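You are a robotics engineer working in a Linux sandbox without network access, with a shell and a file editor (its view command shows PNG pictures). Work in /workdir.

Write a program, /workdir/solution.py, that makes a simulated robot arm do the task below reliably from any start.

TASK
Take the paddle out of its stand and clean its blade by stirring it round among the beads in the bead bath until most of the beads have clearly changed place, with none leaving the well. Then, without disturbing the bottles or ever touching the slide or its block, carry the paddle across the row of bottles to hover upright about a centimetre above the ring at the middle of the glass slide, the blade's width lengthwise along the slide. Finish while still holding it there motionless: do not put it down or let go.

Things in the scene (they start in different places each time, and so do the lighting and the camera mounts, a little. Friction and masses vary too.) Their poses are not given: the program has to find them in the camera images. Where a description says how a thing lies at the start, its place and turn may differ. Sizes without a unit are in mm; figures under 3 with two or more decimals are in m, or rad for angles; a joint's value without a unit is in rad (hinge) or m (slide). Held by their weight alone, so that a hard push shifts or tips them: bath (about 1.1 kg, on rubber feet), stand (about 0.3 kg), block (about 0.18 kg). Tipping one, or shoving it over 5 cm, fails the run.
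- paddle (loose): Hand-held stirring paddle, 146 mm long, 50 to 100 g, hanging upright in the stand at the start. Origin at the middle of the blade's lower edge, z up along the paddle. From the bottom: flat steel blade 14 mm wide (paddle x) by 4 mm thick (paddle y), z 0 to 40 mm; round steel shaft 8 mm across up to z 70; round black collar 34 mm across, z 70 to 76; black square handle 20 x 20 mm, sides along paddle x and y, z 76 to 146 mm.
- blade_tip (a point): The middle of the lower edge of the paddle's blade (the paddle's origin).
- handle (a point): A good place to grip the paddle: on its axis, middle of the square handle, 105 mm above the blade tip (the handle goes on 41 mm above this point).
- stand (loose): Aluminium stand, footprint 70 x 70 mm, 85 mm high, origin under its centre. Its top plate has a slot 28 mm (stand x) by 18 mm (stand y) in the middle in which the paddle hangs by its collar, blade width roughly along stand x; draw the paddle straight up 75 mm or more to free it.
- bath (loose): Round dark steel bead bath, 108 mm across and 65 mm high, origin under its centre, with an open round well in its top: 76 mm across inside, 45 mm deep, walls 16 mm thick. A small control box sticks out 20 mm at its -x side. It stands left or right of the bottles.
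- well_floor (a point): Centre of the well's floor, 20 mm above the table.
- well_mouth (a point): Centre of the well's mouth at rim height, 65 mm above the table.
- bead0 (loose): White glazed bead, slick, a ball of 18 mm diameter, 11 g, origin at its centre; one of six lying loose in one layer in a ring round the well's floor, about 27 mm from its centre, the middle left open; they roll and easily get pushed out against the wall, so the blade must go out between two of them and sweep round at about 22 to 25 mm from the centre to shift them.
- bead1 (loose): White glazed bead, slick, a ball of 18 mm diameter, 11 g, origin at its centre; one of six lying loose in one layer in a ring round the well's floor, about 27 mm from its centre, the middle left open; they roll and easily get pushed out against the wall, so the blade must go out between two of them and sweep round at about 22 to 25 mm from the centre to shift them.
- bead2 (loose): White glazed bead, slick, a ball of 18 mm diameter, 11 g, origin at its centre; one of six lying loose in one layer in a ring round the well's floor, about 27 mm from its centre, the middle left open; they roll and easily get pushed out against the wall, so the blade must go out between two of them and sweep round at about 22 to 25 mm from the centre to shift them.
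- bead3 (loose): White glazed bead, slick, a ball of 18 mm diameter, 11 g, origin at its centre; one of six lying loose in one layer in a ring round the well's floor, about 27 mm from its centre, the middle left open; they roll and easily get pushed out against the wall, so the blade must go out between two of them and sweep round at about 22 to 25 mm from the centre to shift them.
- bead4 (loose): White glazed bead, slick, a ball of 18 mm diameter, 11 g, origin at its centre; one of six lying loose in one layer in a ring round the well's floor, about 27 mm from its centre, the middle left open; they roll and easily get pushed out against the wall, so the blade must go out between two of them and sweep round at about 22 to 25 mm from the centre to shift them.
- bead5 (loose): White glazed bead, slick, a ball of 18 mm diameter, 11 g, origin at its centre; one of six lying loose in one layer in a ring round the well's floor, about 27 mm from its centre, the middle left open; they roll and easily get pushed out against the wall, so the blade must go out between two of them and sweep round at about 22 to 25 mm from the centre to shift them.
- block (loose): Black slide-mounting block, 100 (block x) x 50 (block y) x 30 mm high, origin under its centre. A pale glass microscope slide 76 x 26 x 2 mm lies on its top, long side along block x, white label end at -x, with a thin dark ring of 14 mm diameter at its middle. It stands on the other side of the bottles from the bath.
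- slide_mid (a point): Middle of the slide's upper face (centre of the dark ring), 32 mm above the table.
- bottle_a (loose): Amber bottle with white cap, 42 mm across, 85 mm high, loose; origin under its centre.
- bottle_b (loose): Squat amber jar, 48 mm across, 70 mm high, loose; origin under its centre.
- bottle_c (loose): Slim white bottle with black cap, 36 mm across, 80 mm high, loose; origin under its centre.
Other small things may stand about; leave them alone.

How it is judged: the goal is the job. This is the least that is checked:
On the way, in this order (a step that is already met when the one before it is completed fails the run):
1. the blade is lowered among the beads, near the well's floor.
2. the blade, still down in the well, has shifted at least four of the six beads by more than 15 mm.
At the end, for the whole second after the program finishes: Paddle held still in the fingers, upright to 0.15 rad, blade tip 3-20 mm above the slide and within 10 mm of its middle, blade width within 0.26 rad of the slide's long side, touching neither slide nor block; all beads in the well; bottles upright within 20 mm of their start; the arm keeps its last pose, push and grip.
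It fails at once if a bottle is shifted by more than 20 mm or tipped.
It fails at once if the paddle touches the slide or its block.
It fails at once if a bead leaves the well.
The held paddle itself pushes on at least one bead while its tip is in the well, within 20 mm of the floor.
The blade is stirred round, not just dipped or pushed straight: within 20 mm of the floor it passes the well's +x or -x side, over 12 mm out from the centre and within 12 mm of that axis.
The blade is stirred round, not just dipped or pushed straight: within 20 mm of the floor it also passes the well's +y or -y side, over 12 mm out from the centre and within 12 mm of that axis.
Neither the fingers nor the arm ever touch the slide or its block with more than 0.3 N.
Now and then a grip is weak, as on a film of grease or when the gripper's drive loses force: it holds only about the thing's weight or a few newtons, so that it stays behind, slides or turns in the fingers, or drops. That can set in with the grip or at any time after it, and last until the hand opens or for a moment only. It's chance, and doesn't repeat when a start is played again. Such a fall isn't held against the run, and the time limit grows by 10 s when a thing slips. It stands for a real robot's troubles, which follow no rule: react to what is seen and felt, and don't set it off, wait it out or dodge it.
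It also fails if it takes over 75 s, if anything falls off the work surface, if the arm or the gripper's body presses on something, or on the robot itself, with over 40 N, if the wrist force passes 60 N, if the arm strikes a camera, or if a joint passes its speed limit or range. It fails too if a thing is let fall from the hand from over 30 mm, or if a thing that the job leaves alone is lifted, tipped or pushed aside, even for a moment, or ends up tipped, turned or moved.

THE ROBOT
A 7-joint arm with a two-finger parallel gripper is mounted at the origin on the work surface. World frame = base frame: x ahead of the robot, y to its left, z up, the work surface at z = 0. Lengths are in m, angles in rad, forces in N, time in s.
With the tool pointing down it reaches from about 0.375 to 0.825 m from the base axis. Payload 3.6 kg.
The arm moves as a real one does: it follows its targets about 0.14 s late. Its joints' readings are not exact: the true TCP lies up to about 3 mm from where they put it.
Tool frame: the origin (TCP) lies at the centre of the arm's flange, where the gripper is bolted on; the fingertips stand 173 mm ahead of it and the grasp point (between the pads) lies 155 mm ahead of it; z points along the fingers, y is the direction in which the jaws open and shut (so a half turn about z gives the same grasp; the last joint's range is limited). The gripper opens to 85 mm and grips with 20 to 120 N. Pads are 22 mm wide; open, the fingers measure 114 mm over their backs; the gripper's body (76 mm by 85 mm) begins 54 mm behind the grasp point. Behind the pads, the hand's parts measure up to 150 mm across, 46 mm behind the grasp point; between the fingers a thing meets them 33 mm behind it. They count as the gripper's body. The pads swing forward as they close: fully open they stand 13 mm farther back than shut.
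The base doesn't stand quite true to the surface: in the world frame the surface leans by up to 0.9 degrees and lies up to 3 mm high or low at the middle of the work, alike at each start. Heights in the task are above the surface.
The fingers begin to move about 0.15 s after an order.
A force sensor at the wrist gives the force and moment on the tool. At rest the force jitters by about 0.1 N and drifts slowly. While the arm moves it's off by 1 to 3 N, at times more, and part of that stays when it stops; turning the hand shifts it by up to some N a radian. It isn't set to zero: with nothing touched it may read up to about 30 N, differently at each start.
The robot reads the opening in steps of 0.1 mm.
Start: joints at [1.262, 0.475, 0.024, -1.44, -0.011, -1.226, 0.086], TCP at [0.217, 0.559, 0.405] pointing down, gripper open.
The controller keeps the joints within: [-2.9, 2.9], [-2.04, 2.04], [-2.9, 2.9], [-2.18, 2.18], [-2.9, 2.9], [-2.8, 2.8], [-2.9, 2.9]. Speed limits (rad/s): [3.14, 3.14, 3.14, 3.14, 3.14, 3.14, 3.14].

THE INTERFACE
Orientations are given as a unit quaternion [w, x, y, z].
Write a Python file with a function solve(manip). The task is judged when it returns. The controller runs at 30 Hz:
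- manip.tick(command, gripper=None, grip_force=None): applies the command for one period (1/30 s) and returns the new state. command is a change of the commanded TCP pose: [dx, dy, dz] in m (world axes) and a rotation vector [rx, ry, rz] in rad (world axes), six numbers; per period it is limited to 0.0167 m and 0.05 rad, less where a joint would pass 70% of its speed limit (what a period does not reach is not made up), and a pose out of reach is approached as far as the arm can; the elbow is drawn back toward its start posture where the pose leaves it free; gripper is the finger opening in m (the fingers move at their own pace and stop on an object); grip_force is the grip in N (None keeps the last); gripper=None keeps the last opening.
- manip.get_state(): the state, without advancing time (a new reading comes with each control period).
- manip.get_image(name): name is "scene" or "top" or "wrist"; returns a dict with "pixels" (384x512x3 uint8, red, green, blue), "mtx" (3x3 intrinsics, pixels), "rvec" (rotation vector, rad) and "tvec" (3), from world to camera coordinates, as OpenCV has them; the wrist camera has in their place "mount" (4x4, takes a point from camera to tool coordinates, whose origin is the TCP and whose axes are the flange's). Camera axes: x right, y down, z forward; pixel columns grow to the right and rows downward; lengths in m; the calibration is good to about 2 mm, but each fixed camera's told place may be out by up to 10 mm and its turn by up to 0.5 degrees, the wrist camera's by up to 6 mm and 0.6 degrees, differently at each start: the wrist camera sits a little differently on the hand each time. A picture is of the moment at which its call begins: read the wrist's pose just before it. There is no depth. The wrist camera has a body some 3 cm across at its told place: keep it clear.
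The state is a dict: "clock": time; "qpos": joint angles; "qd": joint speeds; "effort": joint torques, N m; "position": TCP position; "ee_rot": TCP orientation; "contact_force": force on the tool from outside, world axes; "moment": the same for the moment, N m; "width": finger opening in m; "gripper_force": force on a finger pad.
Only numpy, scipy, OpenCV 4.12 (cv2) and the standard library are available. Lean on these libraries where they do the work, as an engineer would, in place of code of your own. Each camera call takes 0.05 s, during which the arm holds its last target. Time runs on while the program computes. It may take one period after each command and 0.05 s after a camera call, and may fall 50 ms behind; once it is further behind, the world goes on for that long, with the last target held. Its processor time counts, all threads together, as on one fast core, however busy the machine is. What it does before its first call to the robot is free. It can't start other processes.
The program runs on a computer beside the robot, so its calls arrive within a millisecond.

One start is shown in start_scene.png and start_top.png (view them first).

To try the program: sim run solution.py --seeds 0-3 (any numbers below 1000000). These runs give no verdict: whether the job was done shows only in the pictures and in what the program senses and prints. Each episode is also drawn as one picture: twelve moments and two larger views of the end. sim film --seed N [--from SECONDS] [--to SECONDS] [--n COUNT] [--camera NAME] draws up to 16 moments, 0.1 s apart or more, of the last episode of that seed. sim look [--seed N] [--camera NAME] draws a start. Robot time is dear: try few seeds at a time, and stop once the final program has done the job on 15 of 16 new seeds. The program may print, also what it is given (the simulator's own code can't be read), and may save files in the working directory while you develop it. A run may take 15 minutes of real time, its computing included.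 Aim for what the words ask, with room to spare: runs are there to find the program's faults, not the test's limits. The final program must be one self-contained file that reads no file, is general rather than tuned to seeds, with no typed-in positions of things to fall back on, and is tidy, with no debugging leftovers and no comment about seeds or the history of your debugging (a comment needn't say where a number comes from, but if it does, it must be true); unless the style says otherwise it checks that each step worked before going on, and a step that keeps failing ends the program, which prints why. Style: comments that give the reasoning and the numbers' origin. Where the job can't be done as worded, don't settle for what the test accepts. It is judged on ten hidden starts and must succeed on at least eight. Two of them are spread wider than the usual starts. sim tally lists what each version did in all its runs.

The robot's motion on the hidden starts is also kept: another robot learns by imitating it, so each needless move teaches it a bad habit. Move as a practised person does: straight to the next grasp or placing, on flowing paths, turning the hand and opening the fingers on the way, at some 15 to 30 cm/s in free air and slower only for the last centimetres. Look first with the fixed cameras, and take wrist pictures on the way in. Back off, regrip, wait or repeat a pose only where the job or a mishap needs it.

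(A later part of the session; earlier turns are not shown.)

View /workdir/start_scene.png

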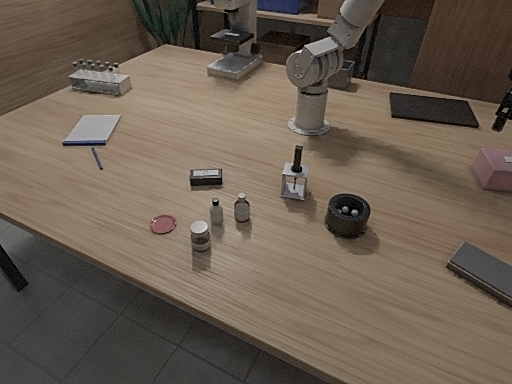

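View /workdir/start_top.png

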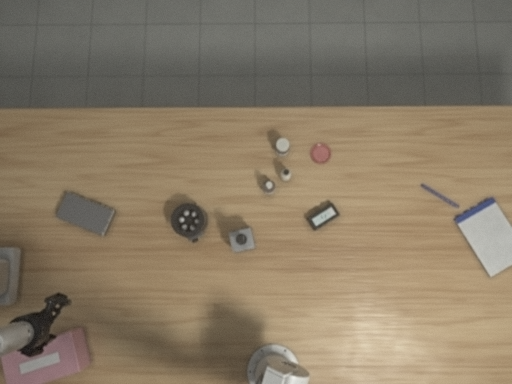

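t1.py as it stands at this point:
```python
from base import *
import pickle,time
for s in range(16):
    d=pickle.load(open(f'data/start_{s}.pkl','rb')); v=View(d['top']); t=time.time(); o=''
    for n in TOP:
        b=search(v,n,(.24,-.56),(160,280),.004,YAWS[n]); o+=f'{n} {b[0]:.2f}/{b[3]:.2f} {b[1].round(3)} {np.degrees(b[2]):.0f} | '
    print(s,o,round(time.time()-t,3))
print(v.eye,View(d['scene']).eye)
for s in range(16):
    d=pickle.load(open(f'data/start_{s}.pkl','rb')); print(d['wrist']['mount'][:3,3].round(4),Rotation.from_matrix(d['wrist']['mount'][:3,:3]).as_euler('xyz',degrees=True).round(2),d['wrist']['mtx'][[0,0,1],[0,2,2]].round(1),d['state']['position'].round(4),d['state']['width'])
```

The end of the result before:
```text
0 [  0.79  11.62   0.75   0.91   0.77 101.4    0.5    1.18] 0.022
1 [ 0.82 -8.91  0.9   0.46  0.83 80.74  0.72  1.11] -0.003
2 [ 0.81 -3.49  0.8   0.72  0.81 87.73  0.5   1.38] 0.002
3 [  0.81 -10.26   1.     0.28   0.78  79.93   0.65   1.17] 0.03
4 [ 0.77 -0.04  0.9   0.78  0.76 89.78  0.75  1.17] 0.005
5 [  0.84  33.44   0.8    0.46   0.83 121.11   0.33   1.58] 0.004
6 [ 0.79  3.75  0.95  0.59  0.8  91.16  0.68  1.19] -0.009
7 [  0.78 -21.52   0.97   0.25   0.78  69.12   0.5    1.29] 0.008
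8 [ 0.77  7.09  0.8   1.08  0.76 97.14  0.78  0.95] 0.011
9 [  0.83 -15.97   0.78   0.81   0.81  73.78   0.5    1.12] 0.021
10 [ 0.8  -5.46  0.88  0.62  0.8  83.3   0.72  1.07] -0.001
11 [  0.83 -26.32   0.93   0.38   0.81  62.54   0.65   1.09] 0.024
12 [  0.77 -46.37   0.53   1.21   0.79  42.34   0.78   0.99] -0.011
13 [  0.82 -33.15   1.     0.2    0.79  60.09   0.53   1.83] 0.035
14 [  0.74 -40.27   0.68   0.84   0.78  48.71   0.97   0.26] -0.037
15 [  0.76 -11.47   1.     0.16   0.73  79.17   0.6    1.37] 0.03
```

```bash
cd /workdir; cat > solution.py <<'E'
"""Take the paddle from its stand, stir the bead bath, and hover over the slide's ring.

The top camera finds stand, bath and block to a centimetre or two. On each approach the
wrist camera fits the thing's known edges to about a millimetre, and it also watches how
the paddle sits in the fingers. Motion is a sum of overlapping smooth strokes, so corners
are rounded and corrections blend in without a stop. Lengths in m, angles in rad.
"""
import cv2
import numpy as np
from scipy.optimize import least_squares
from scipy.spatial.transform import Rotation

cv2.setNumThreads(1)

# Sizes from the task description.
TOP = {"stand": 0.085, "bath": 0.065, "block": 0.032}   # height of the face that is fitted
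HANG = 0.085 - 0.070     # blade tip above the table while the collar rests on the stand
FLOOR = 0.020            # the well's floor
BEAD_R = 0.009
PAD_Z = 0.155            # grasp point ahead of the flange

# Choices.
GRIP_AT = 0.122          # above the tip: the handle's end stays 9 mm short of the palm
OPENING = 0.050          # 15 mm of room on each side of the handle
GRIP_FORCE = 60.0
CARRY = 0.118            # tip height in transit: some 30 mm over the bottles and the stand
STIR_Z = FLOOR + 0.005   # clear of the floor, yet below the beads' equator (9 mm)
STIR_R = 0.025           # wide, or the blade's flat wedges beads against the wall; its edge
                         # still passes 6 mm inside the wall
STIR_RATE = 2.6          # rad/s, 6.5 cm/s at the blade
HOVER = 0.011            # "about a centimetre"
SPEED, TURN_RATE = 0.27, 1.0
DT = 1 / 30
LAG = 0.14               # the arm follows its targets this late


class Failure(Exception):
    """A step cannot be done; the program ends and says why."""


class Slip(Exception):
    """The paddle has moved in the fingers or left them."""


# ---------------------------------------------------------------- geometry

def rot_z(a):
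    c, s = np.cos(a), np.sin(a)
    return np.array([[c, -s, 0], [s, c, 0], [0, 0, 1]])


def rot_y(a):
    c, s = np.cos(a), np.sin(a)
    return np.array([[c, 0, s], [0, 1, 0], [-s, 0, c]])


def hand_rotation(yaw, pitch):
    return rot_z(yaw) @ rot_y(pitch) @ np.diag([1.0, -1.0, -1.0])


def tool_pose(state):
    pose = np.eye(4)
    pose[:3, :3] = Rotation.from_quat(state["ee_rot"], scalar_first=True).as_matrix()
    pose[:3, 3] = state["position"]
    return pose


def on_table(pose, points):
    """World points of an upright thing with pose (x, y, z, yaw)."""
    return points @ rot_z(pose[3]).T + pose[:3]


def in_hand(grip, points):
    """Tool-frame points of the held paddle, whose blade's width is along the jaws' travel.

    grip is (x, y, z, tilt): where the handle's GRIP_AT point is, and how far the paddle has
    turned about the jaws' axis, the only turn that two flat pads allow.
    """
    axes = rot_y(grip[3]) @ np.array([[0, 1, 0], [1, 0, 0], [0, 0, -1]])
    return (points - [0, 0, GRIP_AT]) @ axes.T + grip[:3]


def jaw_yaw(axis, near, xy):
    """The hand yaw nearest to `near` that lays the jaws' travel along the direction `axis`.

    The last joint is central when the yaw equals the bearing from the base; 2.5 rad from
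    there leaves 0.4 rad of its range spare.
    """
    yaws = axis + np.pi / 2 + np.pi * np.arange(-3, 3)
    yaws = yaws[abs(yaws - np.arctan2(xy[1], xy[0])) < 2.5]
    return yaws[np.argmin(abs(yaws - near))]


# Edge models are rows of (point, unit tangent) in the thing's own frame.

def line(a, b, n):
    a, b = np.array(a, float), np.array(b, float)
    points = a + np.linspace(0.1, 0.9, n)[:, None] * (b - a)
    return np.hstack([points, np.tile((b - a) / np.linalg.norm(b - a), (n, 1))])


def rectangle(size_x, size_y, z, n):
    corners = [(i * size_x / 2, j * size_y / 2, z) for i, j in ((1, 1), (-1, 1), (-1, -1), (1, -1))]
    return np.vstack([line(corners[k - 1], corners[k], n) for k in range(4)])


def arc(radius, z, n, middle=0.0, span=2 * np.pi):
    a = middle + span * ((np.arange(n) + 0.5) / n - 0.5)
    c, s = np.cos(a), np.sin(a)
    return np.c_[radius * c, radius * s, np.full(n, z), -s, c, np.zeros(n)]


# Measured in wrist pictures: the stand's top plate is 59.5 mm along the slot and 70 mm across
# it, the bath's bevelled rim reads 53.6 mm in radius, and a pad's tip ends 9.25 mm toward the
# camera. The rest is from the task description (open pads: 85.4 mm apart, tips at 160 mm).
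EDGES = {
    "stand": rectangle(0.0595, 0.070, TOP["stand"], 12),
    "bath": np.vstack([arc(0.0536, TOP["bath"], 44), arc(0.038, TOP["bath"], 24)]),
    "block": rectangle(0.076, 0.026, TOP["block"], 12),
}
PADS = np.vstack([edge for s in (1, -1) for edge in (
    line((-0.009, s * 0.0427, 0.160), (0.008, s * 0.0427, 0.160), 10),
    line((0.00925, s * 0.0437, 0.160), (0.00925, s * 0.0497, 0.160), 8),
    line((-0.011, s * 0.0427, 0.157), (-0.011, s * 0.0427, 0.144), 6))])
# What the camera sees of the held paddle: the handle's end, the collar's front, the blade tip.
HELD = np.vstack([
    line((-0.008, -0.010, 0.146), (0.008, -0.010, 0.146), 10),
    line((-0.008, 0.010, 0.146), (0.008, 0.010, 0.146), 6),
    arc(0.017, 0.070, 20, np.pi / 2, 2.7),
    line((-0.006, 0.002, 0), (0.006, 0.002, 0), 6)])
NOMINAL_GRIP = np.array([0, 0, PAD_Z, 0])


# ---------------------------------------------------------------- seeing

# Edges are located in linear light: in the gamma-coded picture bright faces spread by 0.3 px,
# which would read as 3 mm of height.
LINEAR = ((np.arange(256) / 255) ** 2.2).astype(np.float32)


class View:
    """One picture and the pose it was taken from."""

    def __init__(self, image, tool=None, mount=None):
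        self.rgb, self.mtx, self.tool, self.mount = image["pixels"], image["mtx"], tool, mount
        # Brightness, and red minus blue, which tells wood from grey metal that is as bright.
        self.light = cv2.transform(cv2.LUT(self.rgb, LINEAR),
                                   np.float32([[1 / 3, 1 / 3, 1 / 3], [0.8, 0, -0.8]]))
        if tool is None:
            self.rot = cv2.Rodrigues(np.asarray(image["rvec"], float))[0]
            self.eye = -self.rot.T @ image["tvec"]
        else:
            camera = tool @ mount
            self.rot, self.eye = camera[:3, :3].T, camera[:3, 3]

    def pixel(self, in_camera):
        q = in_camera @ self.mtx.T
        return q[..., :2] / q[..., 2:]

    def project(self, points):
        return self.pixel((points - self.eye) @ self.rot.T)

    def project_tool(self, points, mount=None):
        mount = self.mount if mount is None else mount
        return self.pixel((points - mount[:3, 3]) @ mount[:3, :3])

    def plan(self, corner, size, z, cell):
        """The picture redrawn as a map of the level plane at height z."""
        plane = np.array([[cell, 0, corner[0]], [0, cell, corner[1]], [0, 0, z]])
        plane[:, 2] -= self.eye
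        return cv2.warpPerspective(self.rgb, self.mtx @ self.rot @ plane, size,
                                   flags=cv2.INTER_LINEAR | cv2.WARP_INVERSE_MAP,
                                   borderMode=cv2.BORDER_REPLICATE)

    def sample(self, uv):
        uv = uv.astype(np.float32)
        return cv2.remap(self.light, uv[..., 0], uv[..., 1], cv2.INTER_LINEAR,
                         borderMode=cv2.BORDER_REPLICATE)

    def hidden(self, points, grip):
        """Which world points lie behind the shut fingers or the held paddle in this picture."""
        outline = np.vstack([arc(0.019, 0.070, 12)[:, :3], rectangle(0.018, 0.008, 0, 2)[:, :3]])
        fingers = np.array([[0.013, -0.02, 0.173], [0.013, 0.02, 0.173],
                            [0.02, 0.08, 0.10], [0.02, -0.08, 0.10]])
        mask = np.zeros(self.rgb.shape[:2], np.uint8)
        for part in (in_hand(grip, outline), fingers):
            cv2.fillConvexPoly(mask, cv2.convexHull(self.project_tool(part).astype(np.int32)), 1)
        uv = self.project(points).astype(np.float32)[None]
        return cv2.remap(mask, uv[..., 0], uv[..., 1], cv2.INTER_NEAREST, borderValue=1)[0] > 0

    def snap(self, uv, normal, reach):
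        """The strongest edge within `reach` pixels along each normal, and its contrast."""
        steps = np.arange(-reach - 1, reach + 1.01, 0.5)
        rays = uv[:, None] + steps[:, None] * normal[:, None]
        along = (normal[:, ::-1] * [-1.5, 1.5])[:, None]
        profile = (self.sample(rays - along) + self.sample(rays) + self.sample(rays + along)) / 3
        contrast = np.linalg.norm(profile[:, 3:] - profile[:, :-3], axis=2)
        contrast /= profile[..., 0].mean(axis=1, keepdims=True) + 0.01
        steps = (steps[3:] + steps[:-3]) / 2
        peak = 1 + np.argmax((contrast * np.exp(-0.5 * (steps / reach) ** 2))[:, 1:-1], axis=1)
        a, b, c = (contrast[np.arange(len(uv)), peak + k] for k in (-1, 0, 1))
        fraction = np.clip(0.5 * (a - c) / np.minimum(a - 2 * b + c, -1e-6), -1, 1)  # parabola
        return uv + (steps[peak] + 0.5 * fraction)[:, None] * normal, b

    def fit(self, project, edges, guess, spread, reaches):
        """Parameters x near `guess` that lay project(x, points) on the picture's edges.

        Also returns the support: the share of model points with an edge within 0.8 px.
        """
        guess, spread = np.array(guess, float), np.array(spread, float)
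        points, shift = edges[:, :3], np.zeros(len(guess))
        for reach in reaches:
            uv, normal = outline_of(project, guess + shift * spread, edges)
            found, contrast = self.snap(uv, normal, reach)
            weight, scale = np.minimum(contrast / 0.3, 1), reach / 4

            def misses(s):
                return ((project(guess + s * spread, points) - found) * normal).sum(axis=1)

            def cost(s):   # Cauchy loss on the edges only, so stray ones cannot outvote the prior
                r = misses(s)
                return np.r_[weight * scale * np.sign(r) * np.sqrt(np.log1p((r / scale) ** 2)), s]

            shift = least_squares(cost, shift, method="lm", ftol=1e-3,
                                  max_nfev=5 * (len(guess) + 1)).x
        return guess + shift * spread, np.mean((abs(misses(shift)) < 0.8) & (contrast > 0.12))

    def fit_on_table(self, edges, guess, spread, reaches):
        return self.fit(lambda x, p: self.project(on_table(x, p)), edges, guess, spread, reaches)


def outline_of(project, x, edges):
    """Pixels of a model's edge points, and the edges' unit normals in the picture."""
    uv = project(x, edges[:, :3])
    tangent = project(x, edges[:, :3] + 1e-4 * edges[:, 3:]) - uv
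    return uv, tangent[..., ::-1] * [1, -1] / np.linalg.norm(tangent, axis=-1, keepdims=True)


def sketch(name, yaw, cell):
    """A thing from above as two maps: log brightness and warmth, both relative to the wood."""
    n = int({"bath": 0.068, "stand": 0.056, "block": 0.062}[name] / cell)
    x, y = np.meshgrid(*[np.arange(-n, n + 1) * cell] * 2)
    u, v = abs(x * np.cos(yaw) + y * np.sin(yaw)), abs(y * np.cos(yaw) - x * np.sin(yaw))
    r = np.hypot(x, y)
    layers = {"bath": [(r < 0.054, -0.8), ((r > 0.018) & (r < 0.032), -0.4)],
              "stand": [((u < 0.033) & (v < 0.033), -0.1), (r < 0.017, -0.9)],
              "block": [((u < 0.050) & (v < 0.025), -0.9), ((u < 0.038) & (v < 0.013), 0.15)]}
    picture = np.full(x.shape + (2,), (0, 0.9), np.float32)
    for region, brightness in layers[name]:
        picture[region] = brightness, 0.25
    return cv2.GaussianBlur(picture, (0, 0), 0.8)


def search(view, name, corner, size, cell, yaws):
    """Best match of a thing's sketch in a patch of table: correlation and (x, y, 0, yaw)."""
    rgb = view.plan(corner, size, TOP[name], cell).astype(np.float32) + 8
    bright, warm = np.log(rgb.sum(axis=2)), np.log(rgb[..., 0] / rgb[..., 2])
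    maps = np.dstack([np.clip(bright - np.median(bright[::4, ::4]), -1, 0.2),
                      np.clip(warm / np.percentile(warm[::4, ::4], 60), 0.25, 0.9)])
    matches = []
    for yaw in yaws:
        template = sketch(name, yaw, cell)
        scores = cv2.matchTemplate(maps.astype(np.float32), template, cv2.TM_CCOEFF_NORMED)
        _, score, _, at = cv2.minMaxLoc(scores)
        matches.append((score, np.r_[corner + (np.array(at) + len(template) // 2) * cell, 0, yaw]))
    return max(matches, key=lambda m: m[0])


def fit_stand(view, guess, spread, reaches):
    """Fit the oblong top plate both ways round, as it shows which way the blade lies."""
    fits = [view.fit_on_table(EDGES["stand"], guess + [0, 0, 0, turn], spread, reaches)
            for turn in (0, np.pi / 2)]
    return max(fits, key=lambda f: f[1])


def survey(view):
    """Rough poses of stand, bath and block, searched for over the arm's reach ahead."""
    yaws = {"stand": np.arange(-45, 45, 15), "bath": [0], "block": np.arange(0, 180, 12)}
    poses = {}
    for name in TOP:
        score, poses[name] = search(view, name, np.array([0.24, -0.60]), (165, 300), 0.004,
                                    np.radians(yaws[name]))
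        if score < 0.55:   # the things themselves correlate at 0.65 or more
            raise Failure(f"the top camera does not show the {name}")
    poses["stand"], _ = fit_stand(view, poses["stand"], [0.005, 0.005, 0.001, 0.1], (3, 2, 2))
    return poses


def calibrate_wrist(image):
    """The wrist camera's true mount, from where it sees the fully open pads."""
    def moved(x):
        mount = image["mount"].copy()
        mount[:3, 3] += x[:3]
        mount[:3, :3] = cv2.Rodrigues(x[3:])[0] @ mount[:3, :3]
        return mount

    view = View(image, np.eye(4), image["mount"])
    x, support = view.fit(lambda x, p: view.project_tool(p, moved(x)), PADS, np.zeros(6),
                          [0.004] * 6, (18, 8, 3, 2))
    if support < 0.7:
        raise Failure("the wrist camera does not show the finger pads where they should be")
    return moved(x)


def sight(view, name, guess, first, grip):
    """A thing's pose from a wrist picture, or None if it does not show well."""
    spread = [0.008, 0.008, 0.004, 0.1]
    if first:   # the top camera's guess may be 25 mm out: match the sketch before fitting edges
        yaws = [0] if name == "bath" else guess[3] + np.array([-0.14, 0, 0.14])
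        score, guess = search(view, name, guess[:2] - 0.1, (100, 100), 0.002, yaws)
        if score < 0.5:
            return None
    edges, reaches = EDGES[name], (7, 3, 2) if first else (3, 2)
    if grip is not None:
        edges = edges[~view.hidden(on_table(guess, edges[:, :3]), grip)]
        if len(edges) < len(EDGES[name]) / 2:
            return None
    if first and name == "stand":
        pose, support = fit_stand(view, guess, spread, reaches)
    else:
        pose, support = view.fit_on_table(edges, guess, spread, reaches)
    # The bath's inner rim is dark on dark, so fewer of its points find an edge.
    return pose if support > (0.5 if name == "bath" else 0.7) else None


def sight_hanging(view, stand, guess):
    """Pose of the paddle hanging in the stand, from its handle's end and collar, or None."""
    guess = np.r_[guess[:2], stand[2] + HANG, guess[3]]
    to_eye = view.eye - guess[:3]
    facing = np.arctan2(to_eye[1], to_eye[0]) - guess[3]
    edges = np.vstack([rectangle(0.020, 0.020, 0.146, 7), arc(0.017, 0.070, 16, facing, 2.8)])
    pose, support = view.fit_on_table(edges, guess, [0.003, 0.003, 0.0005, 0.1], (6, 3, 2))
    return pose if support > 0.5 else None


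def sight_grip(view, last):
    """How the paddle sits in the fingers now, or None if the picture does not tell."""
    def project(grip, points):
        return view.project_tool(in_hand(grip, points))

    spread = [0.002, 0.001, 0.003, 0.03]
    grip, support = view.fit(project, HELD, last, spread, (4, 2))
    if support > 0.7:
        return grip
    # Either the background is dark or the paddle has moved: score all it can do in the pads.
    best, start = 0, last
    shifts = np.stack(np.meshgrid(np.arange(-0.008, 0.0081, 0.001), [last[1]],
                                  PAD_Z + np.arange(-0.009, 0.040, 0.0015)), -1).reshape(-1, 1, 3)
    for tilt in np.arange(-0.45, 0.46, 0.03):
        uv, normal = outline_of(
            lambda x, p: view.project_tool(in_hand(x, p) + shifts), [0, 0, 0, tilt], HELD[::2])
        a, b = view.sample(uv + 2 * normal)[..., 0], view.sample(uv - 2 * normal)[..., 0]
        scores = np.minimum(abs(a - b) / (a + b + 0.02), 0.4).mean(axis=1)
        if scores.max() > best:
            best, start = scores.max(), np.r_[shifts[scores.argmax(), 0], tilt]
    other, other_support = view.fit(project, HELD, start, spread, (3, 2))
    return other if other_support > max(support + 0.2, 0.6) else None


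def find_beads(view, bath):
    """World xy of the beads that show: discs brighter than what is round them."""
    cell, n = 0.001, 50
    z = bath[2] + FLOOR + BEAD_R
    plan = view.plan(bath[:2] - n * cell, (2 * n + 1,) * 2, z, cell)
    bright = np.log(plan.mean(axis=2, dtype=np.float32) + 15)
    r = np.hypot(*np.mgrid[-13:14, -13:14])
    inner, outer = np.float32(r < 8), np.float32((r > 10) & (r < 13))
    score = cv2.filter2D(bright, -1, inner / inner.sum() - outer / outer.sum())
    score[np.hypot(*np.mgrid[-n:n + 1, -n:n + 1]) > 32] = 0   # centres lie within 38 - 9 mm
    beads = []
    while len(beads) < 6 and score.max() > 0.18:
        at = cv2.minMaxLoc(score)[3]
        beads.append(bath[:2] + (np.array(at) - n) * cell)
        cv2.circle(score, at, 15, 0, -1)
    return np.reshape(beads, (-1, 2))


def empty_sites(view, bath, sites, grip):
    """Which of the beads' first places are in plain view, with no bead within 18 mm."""
    beads = find_beads(view, bath)
    empty = np.zeros(len(sites), bool)
    for i, site in enumerate(sites):
        disc = arc(0.007, 0, 8)[:, :3] + np.r_[site, bath[2] + FLOOR + BEAD_R]
        rays = view.eye - disc
        at_rim = disc + rays * (TOP["bath"] - FLOOR - BEAD_R) / rays[:, 2:]
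        seen = ~view.hidden(disc, grip) & (np.linalg.norm(at_rim[:, :2] - bath[:2], axis=1) < 0.038)
        empty[i] = seen.sum() >= 7 and np.all(np.linalg.norm(beads - site, axis=1) > 0.018)
    return empty


# ---------------------------------------------------------------- moving

# The planned pose. The TCP is RADIUS away from (X, Y) in the direction ANGLE, for stirring.
X, Y, Z, YAW, PITCH, RADIUS, ANGLE = range(7)
LEVEL = [X, Y, YAW, PITCH]


def progress(t, duration, ramp):
    """Share of a stroke done at time t: cosine-shaped speed ramps with a cruise between."""
    def covered(s):
        s = max(s, 0)
        return s - ramp / 2 if s > ramp else (s - ramp / np.pi * np.sin(np.pi * s / ramp)) / 2

    return (covered(t) - covered(t - duration + ramp)) / (duration - ramp)


class Arm:
    """Plays a sum of strokes; `goal` is where they all end."""

    def __init__(self, manip):
        self.manip, self.state = manip, manip.get_state()
        heading = tool_pose(self.state)[:2, 0]
        self.pose = np.r_[self.state["position"], np.arctan2(heading[1], heading[0]), 0, 0, 0]
        self.goal, self.strokes, self.now = self.pose.copy(), [], 0.0
        self.sent_at, self.sent_rot = self.target()
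        self.opening, self.extra = None, 0.0

    def target(self):
        p = self.pose
        swing = p[RADIUS] * np.array([np.cos(p[ANGLE]), np.sin(p[ANGLE]), 0])
        return p[:3] + swing, hand_rotation(p[YAW], p[PITCH])

    def stroke(self, axes, values, duration, ramp=0.6):
        """Start moving the given axes to `values`, on top of what is under way."""
        change = np.zeros(7)
        change[axes] = values - self.goal[axes]
        self.goal += change
        self.strokes.append((self.now, duration, min(ramp, duration / 2), change))
        return self.now + duration

    def travel(self, pose, least=0.5):
        """Start a level move at cruising speed, turning on the way; returns when it will end."""
        change = pose - self.goal[:5]
        cruise = max(np.hypot(*change[:2]) / SPEED, abs(change[3:]).max() / TURN_RATE)
        duration = cruise + 0.6 if cruise > 0.6 else 2 * np.sqrt(0.6 * cruise)
        return self.stroke(LEVEL, pose[LEVEL], max(duration, least))

    def halt(self):
        """Drop all strokes and stay at the present target."""
        self.pose[:3], self.pose[RADIUS] = self.sent_at, 0
        self.goal, self.strokes = self.pose.copy(), []

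    def anchor(self):
        """At rest, count from the measured place: the first reading was a sagging arm's."""
        error = self.state["position"] - self.sent_at
        for position in (self.sent_at, self.pose, self.goal):
            position[:3] += error

    def tick(self, lead=0.0):
        self.now += DT + self.extra + lead
        self.extra = 0.0
        self.strokes = [s for s in self.strokes if self.now < s[0] + s[1]]
        self.pose = self.goal.copy()
        for start, duration, ramp, change in self.strokes:
            self.pose -= change * (1 - progress(self.now - start, duration, ramp))
        at, rot = self.target()
        step, turn = at - self.sent_at, Rotation.from_matrix(rot @ self.sent_rot.T).as_rotvec()
        # Stay inside the controller's limits, as it does not make up what it cuts off.
        share = 1 / max(1, np.linalg.norm(step) / 0.0155, np.linalg.norm(turn) / 0.048)
        self.sent_at = self.sent_at + share * step
        self.sent_rot = Rotation.from_rotvec(share * turn).as_matrix() @ self.sent_rot
        self.state = self.manip.tick(share * np.r_[step, turn], gripper=self.opening,
                                     grip_force=GRIP_FORCE)

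    def picture(self, mount):
        """A wrist picture in passing; the steps before and after it share out its 0.05 s."""
        self.tick(lead=0.02)
        self.extra = 0.02
        return View(self.manip.get_image("wrist"), tool_pose(self.state), mount)


# ---------------------------------------------------------------- the job

class Job:
    def __init__(self, manip):
        self.arm = Arm(manip)
        self.poses = survey(View(manip.get_image("top")))
        self.mount = calibrate_wrist(manip.get_image("wrist"))
        self.sighted = set()     # things whose pose is from the wrist camera
        self.hanging = None      # the paddle's pose while it is in the stand
        self.grip = None         # its pose in the fingers while it is held
        self.force_zero = self.force_limit = None
        self.stirred = False

    # -- sensing on the move

    def wait(self, until):
        """Let the strokes play until the given time, minding the grip and the wrist force."""
        arm = self.arm
        while arm.now < until - DT / 2:
            arm.tick()
            if self.grip is not None and arm.state["width"] < 0.012:
                raise Slip("the paddle has left the fingers")
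            if self.grip is not None and arm.state["gripper_force"] < GRIP_FORCE / 3:
                raise Slip("the grip has gone weak")
            if self.force_limit and self.push() > self.force_limit:
                raise Failure(f"unexpected contact of {self.push():.0f} N")

    def guard(self, limit):
        self.force_zero, self.force_limit = self.arm.state["contact_force"].copy(), limit

    def push(self):
        return np.linalg.norm(self.arm.state["contact_force"] - self.force_zero)

    def look(self):
        """Take a wrist picture and, if the paddle is held, check that it has not moved."""
        view = self.arm.picture(self.mount)
        grip = None if self.grip is None else sight_grip(view, self.grip)
        if grip is not None:
            change = grip - self.grip
            if abs(change[2]) > 0.004 or abs(change[3]) > 0.05:
                self.grip = grip
                raise Slip(f"the paddle slid {change[2] * 1e3:.0f} mm and turned {change[3]:.2f} rad")
            self.grip = self.grip + change / 2
        return view

    def locate(self, view, name):
        pose = sight(view, name, self.poses[name], name not in self.sighted, self.grip)
        if pose is not None:
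            self.poses[name] = pose
            self.sighted.add(name)
        return pose is not None

    def hand_for(self, tip, yaw):
        """The hand pose that puts the blade tip at `tip` with the paddle upright."""
        grip = NOMINAL_GRIP if self.grip is None else self.grip
        pitch = grip[3] if abs(grip[3]) > 0.04 else 0.0
        return np.r_[tip - hand_rotation(yaw, pitch) @ in_hand(grip, np.zeros(3)), yaw, pitch]

    def approach(self, name, aim, see):
        """Travel over a thing and come down to the hand pose aim(), refining it by see(view).

        The descent starts before the level move ends, but not before the thing has been seen.
        """
        arm = self.arm
        arrival = arm.travel(aim())
        while arm.now < arrival - 1.3 and self.grip is not None:
            self.wait(arm.now + 0.55)
            self.look()
        self.wait(arrival - 0.7)
        for _ in range(8):
            if see(self.look()):
                break
            self.wait(arm.now + 0.15)
        else:
            raise Failure(f"the wrist camera cannot make out the {name}")
        arrival = max(arrival, arm.travel(aim(), least=0.55))
        self.wait(arrival - 0.6)
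        down = arm.stroke([Z], aim()[Z], 1.35, ramp=0.7)
        for before in (1.05, 0.75, 0.45):
            self.wait(down - before)
            if see(self.look()):
                arm.stroke([X, Y, Z, YAW, PITCH], aim(), 0.4)
        return down

    def rise(self, clear):
        """Start up to carrying height; return once the tip's target is above height `clear`."""
        arm = self.arm
        table = np.mean([self.poses[name][2] for name in self.sighted])
        height = self.hand_for(np.array([0, 0, table + CARRY]), 0)[Z]
        arm.stroke([Z], height, 0.95)
        next_look = arm.now + 0.35
        while arm.pose[Z] < height - (CARRY - clear):
            self.wait(arm.now + DT)
            if arm.now > next_look:
                self.look()
                next_look = arm.now + 0.25

    # -- the steps

    def see_paddle(self, view):
        if not self.locate(view, "stand"):
            return False
        stand = self.poses["stand"]
        paddle = sight_hanging(view, stand, stand if self.hanging is None else self.hanging)
        if paddle is not None:
            self.hanging = paddle
            self.arm.opening = OPENING   # only now, as narrowed fingers hide the view ahead
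        return paddle is not None

    def at_handle(self):
        paddle = self.poses["stand"] + [0, 0, HANG, 0] if self.hanging is None else self.hanging
        return self.hand_for(paddle[:3], jaw_yaw(paddle[3], self.arm.goal[YAW], paddle))

    def take(self):
        """Grip the handle and draw the paddle out of the stand."""
        arm = self.arm
        self.guard(15)
        down = self.approach("paddle in its stand", self.at_handle, self.see_paddle)
        self.wait(down - 0.1)    # the fingers take 0.35 s to arrive, longer than the arm lags
        self.force_limit = None  # closing presses the collar onto the stand a little
        arm.opening = 0.0
        self.wait(down + 0.2)
        arm.anchor()
        deadline = arm.now + 1.0
        while arm.state["gripper_force"] < 0.8 * GRIP_FORCE and arm.now < deadline:
            self.wait(arm.now + DT)
        self.grip = NOMINAL_GRIP.copy()
        self.rise(TOP["stand"] + 0.008)

    def stir(self):
        """Dip in the open middle, go out between two beads and sweep them round."""
        arm = self.arm
        block = self.poses["block"]
        yaw = (arm.goal[YAW] + jaw_yaw(block[3], arm.goal[YAW], block)) / 2   # half the turn due
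        sites = np.zeros((0, 2))

        def aim():
            return self.hand_for(self.poses["bath"][:3] + [0, 0, STIR_Z], yaw)

        def see(view):
            nonlocal sites
            if not self.locate(view, "bath"):
                return False
            beads = find_beads(view, self.poses["bath"])
            if len(beads) >= len(sites):
                sites = beads
            return len(sites) >= 4

        self.guard(15)
        down = self.approach("bath and its beads", aim, see)
        bath = self.poses["bath"]
        # Leave the middle by the gap that the blade meets most nearly edge-on.
        angles = np.sort(np.arctan2(*(sites - bath[:2]).T[::-1]))
        widths = np.diff(angles, append=angles[0] + 2 * np.pi)
        gaps = angles + np.minimum(widths, 1.2) / 2   # a wider gap may hold an unseen bead
        arm.goal[ANGLE] = gaps[np.argmin(abs(np.cos(gaps - yaw)))]
        self.wait(down - 0.15)
        self.guard(12)
        self.wait(arm.stroke([RADIUS], STIR_R, 0.55) - 0.25)

        # One and a half turns leave the train of beads well away from where they began.
        moved, ramp = np.zeros(len(sites), bool), 0.35
        for sweep in (3 * np.pi, 2 * np.pi, 2 * np.pi):
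            end = arm.stroke([ANGLE], arm.goal[ANGLE] + sweep, sweep / STIR_RATE + ramp, ramp)
            while arm.now < end - ramp - 0.35:
                self.wait(arm.now + 0.25)
                view = self.look()
                moved |= empty_sites(view, bath, sites, self.grip)
            self.wait(end - ramp)
            print('moved', moved)
            if moved.sum() >= 4:
                break
        else:
            raise Failure(f"only {moved.sum()} beads were seen to change place")
        self.stirred = True
        self.wait(arm.stroke([RADIUS], 0.0, 0.7) - 0.4)   # ease off the beads before rising
        self.rise(TOP["bath"] + 0.015)

    def hover(self):
        """Carry the paddle over the bottles and hold it above the ring."""
        arm = self.arm

        def aim():
            block = self.poses["block"]
            return self.hand_for(block[:3] + [0, 0, TOP["block"] + HOVER],
                                 jaw_yaw(block[3], arm.goal[YAW], block))

        self.guard(15)
        down = self.approach("slide", aim, lambda view: self.locate(view, "block"))
        for _ in range(3):
            self.wait(down + LAG + 0.15)
            view = self.look()
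            self.locate(view, "block")
            tip = view.tool[:3, :3] @ in_hand(self.grip, np.zeros(3)) + view.tool[:3, 3]
            off = tip - self.poses["block"][:3] - [0, 0, TOP["block"]]
            if np.hypot(*off[:2]) < 0.003 and abs(off[2] - HOVER) < 0.003:
                print(f"holding the blade {off[2] * 1e3:.1f} mm above the slide, "
                      f"{np.hypot(*off[:2]) * 1e3:.1f} mm from the ring's centre")
                return
            arm.anchor()
            down = arm.stroke([X, Y, Z, YAW, PITCH], aim(), 0.5)
        raise Failure("the blade does not settle over the ring")

    def run(self):
        self.take()
        self.stir()
        self.hover()


def solve(manip):
    try:
        Job(manip).run()
    except (Failure, Slip) as reason:
        print(f"stopped: {reason}")
E
cat > t7.py <<'E'
from solution import *
import pickle,time,sys
np.set_printoptions(precision=1,suppress=True,linewidth=200)
for s in range(16):
    d=pickle.load(open(f'data/start_{s}.pkl','rb')); t=time.time(); p=survey(View(d['top'])); print(s,np.degrees(p['stand'][3]).round(),round(time.time()-t,3),end=' | ')
print()
for s in (0,1,4,6):
    r=pickle.load(open(f'data/n1_{s}.pkl','rb')); poses=survey(View(r['pics'][0][1])); P=[p for p in r['pics'] if p[2]=='wrist']; M=calibrate_wrist(P[0][1]); g=NOMINAL_GRIP; print('seed',s)
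    seen=set()
    for i,(st,w,_) in enumerate(P[:-1]):
        if i<5: continue
        t=time.time(); v=View(w,tool_pose(st),M); held=st['width']<.025; o=''
        if held:
            g1=sight_grip(v,g); o+=f' grip {None if g1 is None else g1*1e3}'
            if g1 is not None: g=(g+g1)/2
        for n in TOP:
            if np.linalg.norm(st['position'][:2]-poses[n][:2])<.13 and not(held and n=='stand'):
                p=sight(v,n,poses[n],n not in seen,g if held else None); o+=f' {n} {None if p is None else p*1e3}'
                if p is not None:
                    poses[n]=p; seen.add(n)
                    if n=='stand': h=sight_hanging(v,p,p); o+=f' hang {None if h is None else (h-p)*1e3}'
                    if n=='bath':
                        b=find_beads(v,p); o+=f' beads {len(b)}'
                        if i<32 and len(b)>=5: sites=b
                        elif i>=32: o+=str(empty_sites(v,p,sites,g)*1)
        if s in (0,4) or i<30: print(i,round(st['position'][2]*1e3),o,round(time.time()-t,3))
E
python3 t7.py
```

```text
0 12.0 0.106 | 1 -8.0 0.1 | 2 -3.0 0.1 | 3 -11.0 0.1 | 4 -0.0 0.1 | 5 33.0 0.101 | 6 3.0 0.099 | 7 -21.0 0.1 | 8 6.0 0.099 | 9 -16.0 0.098 | 10 -4.0 0.098 | 11 -27.0 0.099 | 12 43.0 0.101 | 13 -33.0 0.102 | 14 48.0 0.1 | 15 -12.0 0.102 | 
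seed 0
5 393  block [ 465.4  293.1   -2.2 1854.8] 0.009
6 389  block [ 465.7  291.9   -4.  1853.6] 0.004
7 385  stand [471.1  88.7  -2.5 206.7] hang [ 0.1 -0.2 14.8  2.8] 0.019
8 384  stand [471.7  87.9  -5.  203.2] hang [-0.2 -0.2 14.9  0.4] 0.006
9 382  stand [471.7  87.8  -5.4 203.1] hang [-0.2 -0.4 14.9  1.1] 0.006
10 382  stand [471.6  87.8  -5.4 204. ] hang [-0.2 -0.5 14.9 11.3] 0.006
11 377  stand [471.6  87.8  -5.3 202.3] hang [-0.2 -0.4 14.9  0.1] 0.006
12 330  stand [471.8  88.   -5.  201.3] hang [ 0.1 -1.  14.8 -5.8] 0.007
13 293  stand [472.   88.   -4.7 197.3] hang [ 0.  -0.9 14.5 -9.3] 0.007
14 290  grip None 0.051
15 290  grip None 0.059
16 290  grip None 0.05
17 296  grip None 0.049
18 323  grip [ -3.3   0.2 161.   -2.6] 0.004
19 359  grip [ -3.4   0.1 161.2   0.1] 0.004
20 388  grip [ -3.3   0.1 161.1   0.9] 0.004
21 400  grip [ -3.9   0.1 162.2  11.5] 0.004
22 401  grip [ -5.2   0.2 164.   26.1] 0.004
23 403  grip [ -5.8   0.3 164.9  34.7] 0.004
24 402  grip [ -3.8   0.3 161.9   3.3] 0.003
25 403  grip [ -4.3   0.2 162.4   6.8] bath None 0.007
26 403  grip [ -5.4   0.8 164.   10.9] bath [ 442.  -283.8   -2.     1.4] beads 5 0.012
27 402  grip [ -5.9   0.8 164.7  11.9] bath [ 441.9 -284.2   -2.8    1.4] beads 6 0.007
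28 401  grip [ -6.2   0.8 165.1  13.7] bath [ 442.  -284.3   -2.8    1.4] beads 6 0.007
29 400  grip [ -6.2   0.8 165.1  13.3] bath [ 441.9 -284.4   -3.2    1.4] beads 6 0.007
30 399  grip [ -6.1   0.9 165.   14.5] bath [ 441.9 -284.5   -3.2    1.4] beads 6 0.007
31 363  grip None bath [ 442.  -284.6   -3.8    1.4] beads 6 0.053
32 315  grip None bath [ 442.1 -284.9   -4.8    1.3] beads 6[0 0 0 0 0 0] 0.057
33 302  grip None bath [ 442.2 -284.9   -5.2    1.3] beads 6[0 0 0 0 0 0] 0.054
34 300  grip None bath [ 442.1 -284.9   -5.2    1.4] beads 6[0 0 0 0 0 0] 0.054
35 302  grip None bath [ 442.2 -284.9   -5.8    1.4] beads 6[0 0 0 0 0 0] 0.056
36 301  grip None bath None 0.049
37 302  grip None bath None 0.052
38 302  grip None bath [ 442.2 -284.7   -5.1    1.4] beads 5[0 0 0 0 0 1] 0.056
39 302  grip None bath [ 442.  -284.9   -5.3    1.4] beads 6[0 0 0 0 0 1] 0.055
40 302  grip None bath [ 441.7 -285.1   -5.     1.5] beads 6[0 0 1 0 0 0] 0.058
41 301  grip None bath [ 441.  -285.9   -5.     1.5] beads 6[0 0 1 0 0 0] 0.057
42 302  grip None bath [ 441.1 -287.6   -4.6    1.5] beads 6[0 0 1 0 0 0] 0.056
43 302  grip None bath [ 441.3 -287.5   -4.6    1.5] beads 4[0 0 0 0 0 0] 0.056
44 301  grip None bath [ 441.4 -287.4   -5.2    1.5] beads 6[0 0 0 0 0 0] 0.056
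45 302  grip None bath None 0.05
46 302  grip None bath None 0.049
47 302  grip None bath [ 442.  -286.8   -5.2    1.5] beads 5[0 0 0 1 0 0] 0.055
48 303  grip None bath [ 441.8 -286.8   -5.1    1.6] beads 6[0 0 1 0 0 1] 0.057
49 302  grip None bath [ 441.7 -286.9   -5.     1.6] beads 6[0 0 1 0 0 1] 0.056
50 302  grip None bath [ 441.8 -286.9   -4.9    1.6] beads 6[0 0 1 0 0 0] 0.058
51 305  grip None bath [ 442.  -286.8   -5.4    1.5] beads 6[0 0 0 0 0 1] 0.058
52 358  grip None bath [ 441.8 -286.5   -4.     1.5] beads 6[0 0 1 0 0 0] 0.057
53 399  grip [ -6.2   0.9 165.1  13.9] bath [ 441.8 -286.2   -3.3    1.5] beads 6[0 0 1 0 0 0] 0.011
54 403  grip [ -6.3   0.9 165.2  14.8] bath [ 441.8 -286.2   -2.9    1.5] beads 6[0 0 1 0 0 0] 0.014
55 402  grip [ -6.3   1.1 165.2  15.3] bath [ 442.1 -286.    -3.9    1.5] beads 6[0 0 0 0 0 0] 0.014
56 402  grip [ -4.2   0.2 162.5   5.9] bath None 0.007
57 403  grip [ -3.5   0.2 161.5   0.8] 0.005
58 403  grip [ -3.4   0.3 161.4  -0.9] 0.007
59 403  grip [ -3.1   0.3 161.   -2.9] block [ 466.1  293.2   -3.5 1852.4] 0.009
60 403  grip [ -4.4   0.4 162.8  13.2] block [ 466.4  293.1   -4.3 1853.2] 0.01
61 402  grip [ -3.8   0.3 161.9   1.8] block [ 466.6  293.3   -3.4 1851.5] 0.008
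62 402  grip [ -3.6   0.3 161.6   0.4] block [ 466.6  293.1   -4.1 1852.5] 0.008
63 400  grip [ -3.5   0.3 161.5   0.1] block [ 466.7  293.3   -3.3 1852.3] 0.009
64 370  grip [ -4.8   0.4 163.3  15.7] block [ 466.7  293.    -3.6 1849.2] 0.01
65 331  grip None block [ 467.   292.7   -4.  1852.5] 0.069
66 321  grip [ -2.9   0.2 160.7  -2.8] block [ 467.   292.6   -3.9 1850.4] 0.006
seed 1
5 393  0.001
6 389  0.001
7 386  stand [ 546.4  -42.    -3.8 -150.1] hang None 0.02
8 384  stand [ 546.1  -42.7   -5.8 -153.6] hang [-1.   0.4 14.8 22.9] 0.006
9 382  stand [ 546.   -42.8   -6.1 -155.1] hang [-1.   0.4 14.8 21.5] 0.006
10 381  stand [ 546.   -42.8   -6.  -153.9] hang [-1.   0.4 14.8 19.5] 0.006
11 377  stand [ 546.   -42.7   -5.6 -155.3] hang [-1.   0.5 14.8 19.7] 0.006
12 331  stand [ 545.9  -42.6   -5.1 -158.7] hang [-1.   0.3 14.7 15.9] 0.006
13 293  stand [ 545.4  -42.1   -3.6 -154.4] hang [-0.3 -0.3 14.8 20.8] 0.008
14 290  grip None 0.05
15 290  grip None 0.049
16 290  grip None 0.05
17 297  grip None 0.05
18 323  grip [ -0.5   0.1 158.  -18.6] 0.004
19 359  grip [ -1.8   0.1 159.9   1.4] 0.004
20 388  grip [ -2.1   0.1 160.5   3.6] 0.003
21 400  grip [ -3.4   0.1 162.4  20.5] 0.003
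22 401  grip [ -4.1   0.1 163.4  27.7] 0.003
23 402  grip [ -2.7   0.1 161.3   7.8] 0.004
24 405  grip [ -2.5   0.1 161.    4.9] 0.004
25 405  grip [ -2.8   0.1 161.4   8.4] bath [604.6 185.3  -2.7   0.7] beads 6 0.01
26 405  grip [ -3.    0.2 161.8   8. ] bath [605.7 186.3  -2.2   0.7] beads 6 0.007
27 403  grip [ -3.3  -0.  162.2   9. ] bath [605.6 186.1  -2.6   0.6] beads 6 0.007
28 402  grip [ -3.3   0.  162.1   9.4] bath [605.7 186.1  -3.    0.6] beads 6 0.007
29 402  grip [ -3.2  -0.  162.    8. ] bath [605.5 186.   -3.1   0.6] beads 6 0.008
seed 4
5 393  0.002
6 390  block [ 518.7  198.6   -3.1 1136.1] 0.009
7 385  stand [492.   60.9  -2.4  13.6] hang [ -0.1   0.6  14.9 -56.4] block [ 518.3  198.    -4.3 1135.1] 0.022
8 384  stand [491.5  60.5  -2.   17.4] hang [  0.3   1.9  14.8 -56.9] 0.007
9 382  stand [491.6  60.3  -2.3  11.8] hang [  0.3   1.7  14.8 -47.8] 0.006
10 381  stand [491.5  60.3  -2.2  11.2] hang [  0.3   1.5  14.8 -44.2] 0.006
11 378  stand [491.6  60.4  -1.5  13.8] hang [  0.3   1.7  14.8 -49. ] 0.007
12 330  stand [491.6  60.4  -2.5  13.7] hang None 0.008
13 293  stand [491.5  60.3  -3.1  12.1] hang None 0.007
14 290  grip None 0.056
15 290  grip [ -1.6   0.2 160.6  -2.6] 0.005
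16 290  grip [ -2.2   0.2 161.5   2.4] 0.004
17 296  grip [ -2.4   0.2 161.7  -6.8] 0.005
18 323  grip [ -2.2   0.4 161.4  -6. ] 0.004
19 359  grip [ -2.7   0.3 162.3   1.3] 0.003
20 388  grip [ -2.6   0.3 162.3   2. ] 0.003
21 400  grip [ -2.9   0.3 162.7   7.1] 0.003
22 401  grip [ -2.9   0.3 162.9   8.7] 0.003
23 402  grip [ -3.    0.3 163.1  11.3] 0.003
24 403  grip [ -2.7   0.4 162.3   2.4] 0.003
25 403  grip [ -2.5   0.3 162.1   0.6] bath None 0.005
26 403  grip [ -3.1   0.2 163.1   1.3] bath [ 557.1 -244.9    0.4    0.1] beads 6 0.017
27 401  grip [ -2.7   0.4 162.4   1. ] bath [ 556.9 -245.1    1.2    0.1] beads 6 0.011
28 401  grip [ -3.    0.4 162.9   2.7] bath [ 556.9 -245.3    0.8    0.1] beads 6 0.007
29 403  grip [ -3.    0.1 162.8   0.9] bath [ 556.7 -245.6    0.2   -0.1] beads 6 0.007
30 398  grip [ -2.4   0.1 162.1   4.7] bath [ 556.8 -245.6    0.    -0. ] beads 6 0.008
31 362  grip [ -2.5  -0.3 162.1   1.3] bath [ 557.  -245.5   -0.4   -0. ] beads 6 0.007
32 315  grip [ -2.6  -0.2 162.2   2. ] bath [ 557.1 -245.6   -2.5   -0.1] beads 6[0 0 0 0 0 0] 0.01
33 302  grip [ -2.8  -0.2 162.7   8.6] bath [ 557.3 -245.9   -3.7   -0.1] beads 5[0 0 0 0 0 0] 0.01
34 301  grip None bath [ 557.2 -245.9   -3.8   -0.1] beads 5[0 0 0 0 0 0] 0.058
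35 302  grip [ -2.2  -0.4 162.   13. ] bath [ 557.5 -245.9   -4.    -0.1] beads 5[0 0 0 0 0 0] 0.011
36 300  grip [ -2.7  -0.3 162.3  -2.5] bath [ 557.5 -245.9   -4.6   -0.1] beads 3[0 0 0 0 0 0] 0.011
37 302  grip [ -3.2   0.3 163.   -5.8] bath [ 557.6 -246.    -4.4   -0.1] beads 4[0 0 0 0 0 0] 0.009
38 302  grip [ -3.1  -0.2 163.1   2.8] bath [ 557.5 -245.8   -4.6   -0.1] beads 4[0 1 0 0 0 0] 0.01
39 302  grip [ -3.6   0.8 163.4  -8.5] bath [ 557.4 -245.8   -4.7   -0.1] beads 5[0 1 0 0 0 0] 0.01
40 303  grip [ -3.3   0.4 163.   -5.9] bath [ 556.7 -246.    -4.1   -0.1] beads 5[0 0 0 0 1 0] 0.01
41 302  grip [ -2.7  -0.2 162.4   1.3] bath [ 555.5 -247.2   -4.5   -0. ] beads 5[0 0 0 0 1 0] 0.011
42 302  grip [ -3.3   0.1 163.2  -1. ] bath [ 555.6 -247.2   -4.6   -0. ] beads 6[0 0 0 0 1 0] 0.01
43 302  grip [ -2.9   0.1 162.8   2.3] bath [ 555.7 -247.5   -3.8   -0. ] beads 6[0 0 0 0 0 0] 0.009
44 300  grip [ -3.2  -0.2 163.   -5.2] bath [ 556.4 -246.9   -5.2    0. ] beads 5[0 0 0 0 0 0] 0.01
45 302  grip [ -3.2   0.2 162.9  -5.1] bath [ 557.9 -245.4   -4.     0.1] beads 3[0 0 0 0 0 0] 0.01
46 302  grip [ -3.4   0.3 163.4  -2.7] bath None 0.005
47 302  grip [ -3.3   0.2 163.1  -7. ] bath [ 557.7 -245.2   -3.7    0.1] beads 4[0 1 0 1 0 0] 0.01
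48 302  grip [ -3.2   0.6 163.   -3. ] bath [ 557.5 -244.2   -2.3    0. ] beads 5[0 1 0 0 0 0] 0.012
49 303  grip [ -3.2   0.6 163.   -6.4] bath [ 555.5 -246.3   -2.2   -0.3] beads 5[0 0 0 0 1 0] 0.01
50 302  grip [ -3.3   0.6 163.2  -3. ] bath [ 555.5 -246.5   -2.8   -0.3] beads 5[0 0 0 0 1 0] 0.011
51 305  grip None bath [ 555.5 -247.2   -3.7   -0.3] beads 5[0 0 0 0 0 0] 0.057
52 358  grip [ -2.6  -0.3 162.3   2. ] bath [ 555.3 -247.    -0.8   -0.3] beads 5[0 0 0 0 1 0] 0.01
53 399  grip [ -2.7  -0.2 162.4   3.5] bath [ 555.3 -246.9   -0.5   -0.3] beads 6[0 0 0 0 1 0] 0.011
54 403  grip [ -2.7  -0.2 162.6   6.2] bath [ 555.1 -247.    -0.7   -0.3] beads 6[0 0 0 0 1 0] 0.01
55 402  grip [ -3.1   0.2 163.1   1.4] bath [ 554.9 -246.9   -0.2   -0.3] beads 6[0 0 0 0 0 0] 0.013
56 403  grip [ -2.3   0.2 161.9  -0.1] bath [ 555.8 -246.    -1.1   -0.5] beads 6[0 0 0 0 1 0] 0.014
57 403  grip [ -2.5   0.2 162.1   1.7] 0.004
58 403  grip [ -2.6   0.2 162.2   0.9] block [ 516.8  198.5   -3.9 1132.1] 0.007
59 404  grip [ -2.6   0.4 162.3   0.5] block [ 517.7  199.    -4.  1134.4] 0.006
60 404  grip [ -2.8   0.3 162.5   3.1] block [ 518.1  199.    -3.7 1132.9] 0.006
61 402  grip [ -2.6   0.4 162.3   2. ] block [ 518.2  199.    -3.6 1132.8] 0.006
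62 402  grip [ -2.7   0.4 162.5   3.8] block [ 518.2  199.    -3.6 1132.5] 0.005
63 400  grip [ -2.9   0.3 162.9   7.4] block [ 518.2  199.    -3.7 1133.3] 0.005
64 369  grip [ -2.9   0.4 162.7   2.7] block [ 518.3  198.8   -3.3 1134.2] 0.005
65 331  grip [ -2.7   0.4 162.5   2.1] block [ 518.4  198.7   -3.7 1134. ] 0.005
66 321  grip [ -2.7   0.5 162.4   1. ] block [ 518.5  198.6   -3.5 1128.5] 0.005
seed 6
5 393  0.001
6 389  0.001
7 386  stand [551.2  76.4  -3.   66.9] hang [ -0.7  -0.6  14.9 -25.7] 0.018
8 383  stand [550.7  76.   -2.9  64.9] hang [-0.2  0.5 14.8 -7.9] 0.006
9 382  stand [550.8  75.9  -3.4  64.6] hang [ -0.2   0.3  14.8 -18.4] 0.006
10 381  stand [550.8  75.9  -3.2  64.7] hang [ -0.3   0.3  14.8 -12.1] 0.006
11 378  stand [550.8  75.9  -3.4  66.1] hang [ -0.3   0.4  14.8 -11.7] 0.006
12 330  stand [550.9  75.9  -3.4  61.6] hang None 0.006
13 293  stand [551.   75.9  -4.4  63.4] hang None 0.006
14 290  grip None 0.051
15 290  grip None 0.053
16 290  grip None 0.062
17 295  grip [ -2.5   0.3 160.9   0.2] 0.005
18 323  grip [ -2.7   0.3 160.9  -8.3] 0.005
19 359  grip [ -3.    0.4 161.6   3.8] 0.004
20 388  grip [ -3.2   0.4 161.9   6.1] 0.003
21 400  grip [ -3.1   0.4 161.8   6. ] 0.004
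22 401  grip [ -3.4   0.4 162.2  10.4] 0.004
23 403  grip [ -3.3   0.4 162.1   8.6] 0.004
24 402  grip [ -3.6   0.4 162.7   7.1] 0.004
25 403  grip [ -3.5   0.3 162.2   7.1] bath None 0.006
26 403  grip [ -3.8  -0.2 162.8   8.9] bath [ 487.6 -268.4   -2.6    0. ] beads 6 0.011
27 402  grip [ -3.3   0.2 162.2  11.7] bath [ 487.6 -268.6   -3.4    0. ] beads 6 0.008
28 401  grip [ -3.5   0.2 162.5  17. ] bath [ 487.4 -268.9   -3.9    0.1] beads 6 0.008
29 401  grip [ -3.7   0.3 162.9  19.9] bath [ 487.6 -268.8   -3.7    0.1] beads 6 0.008
```

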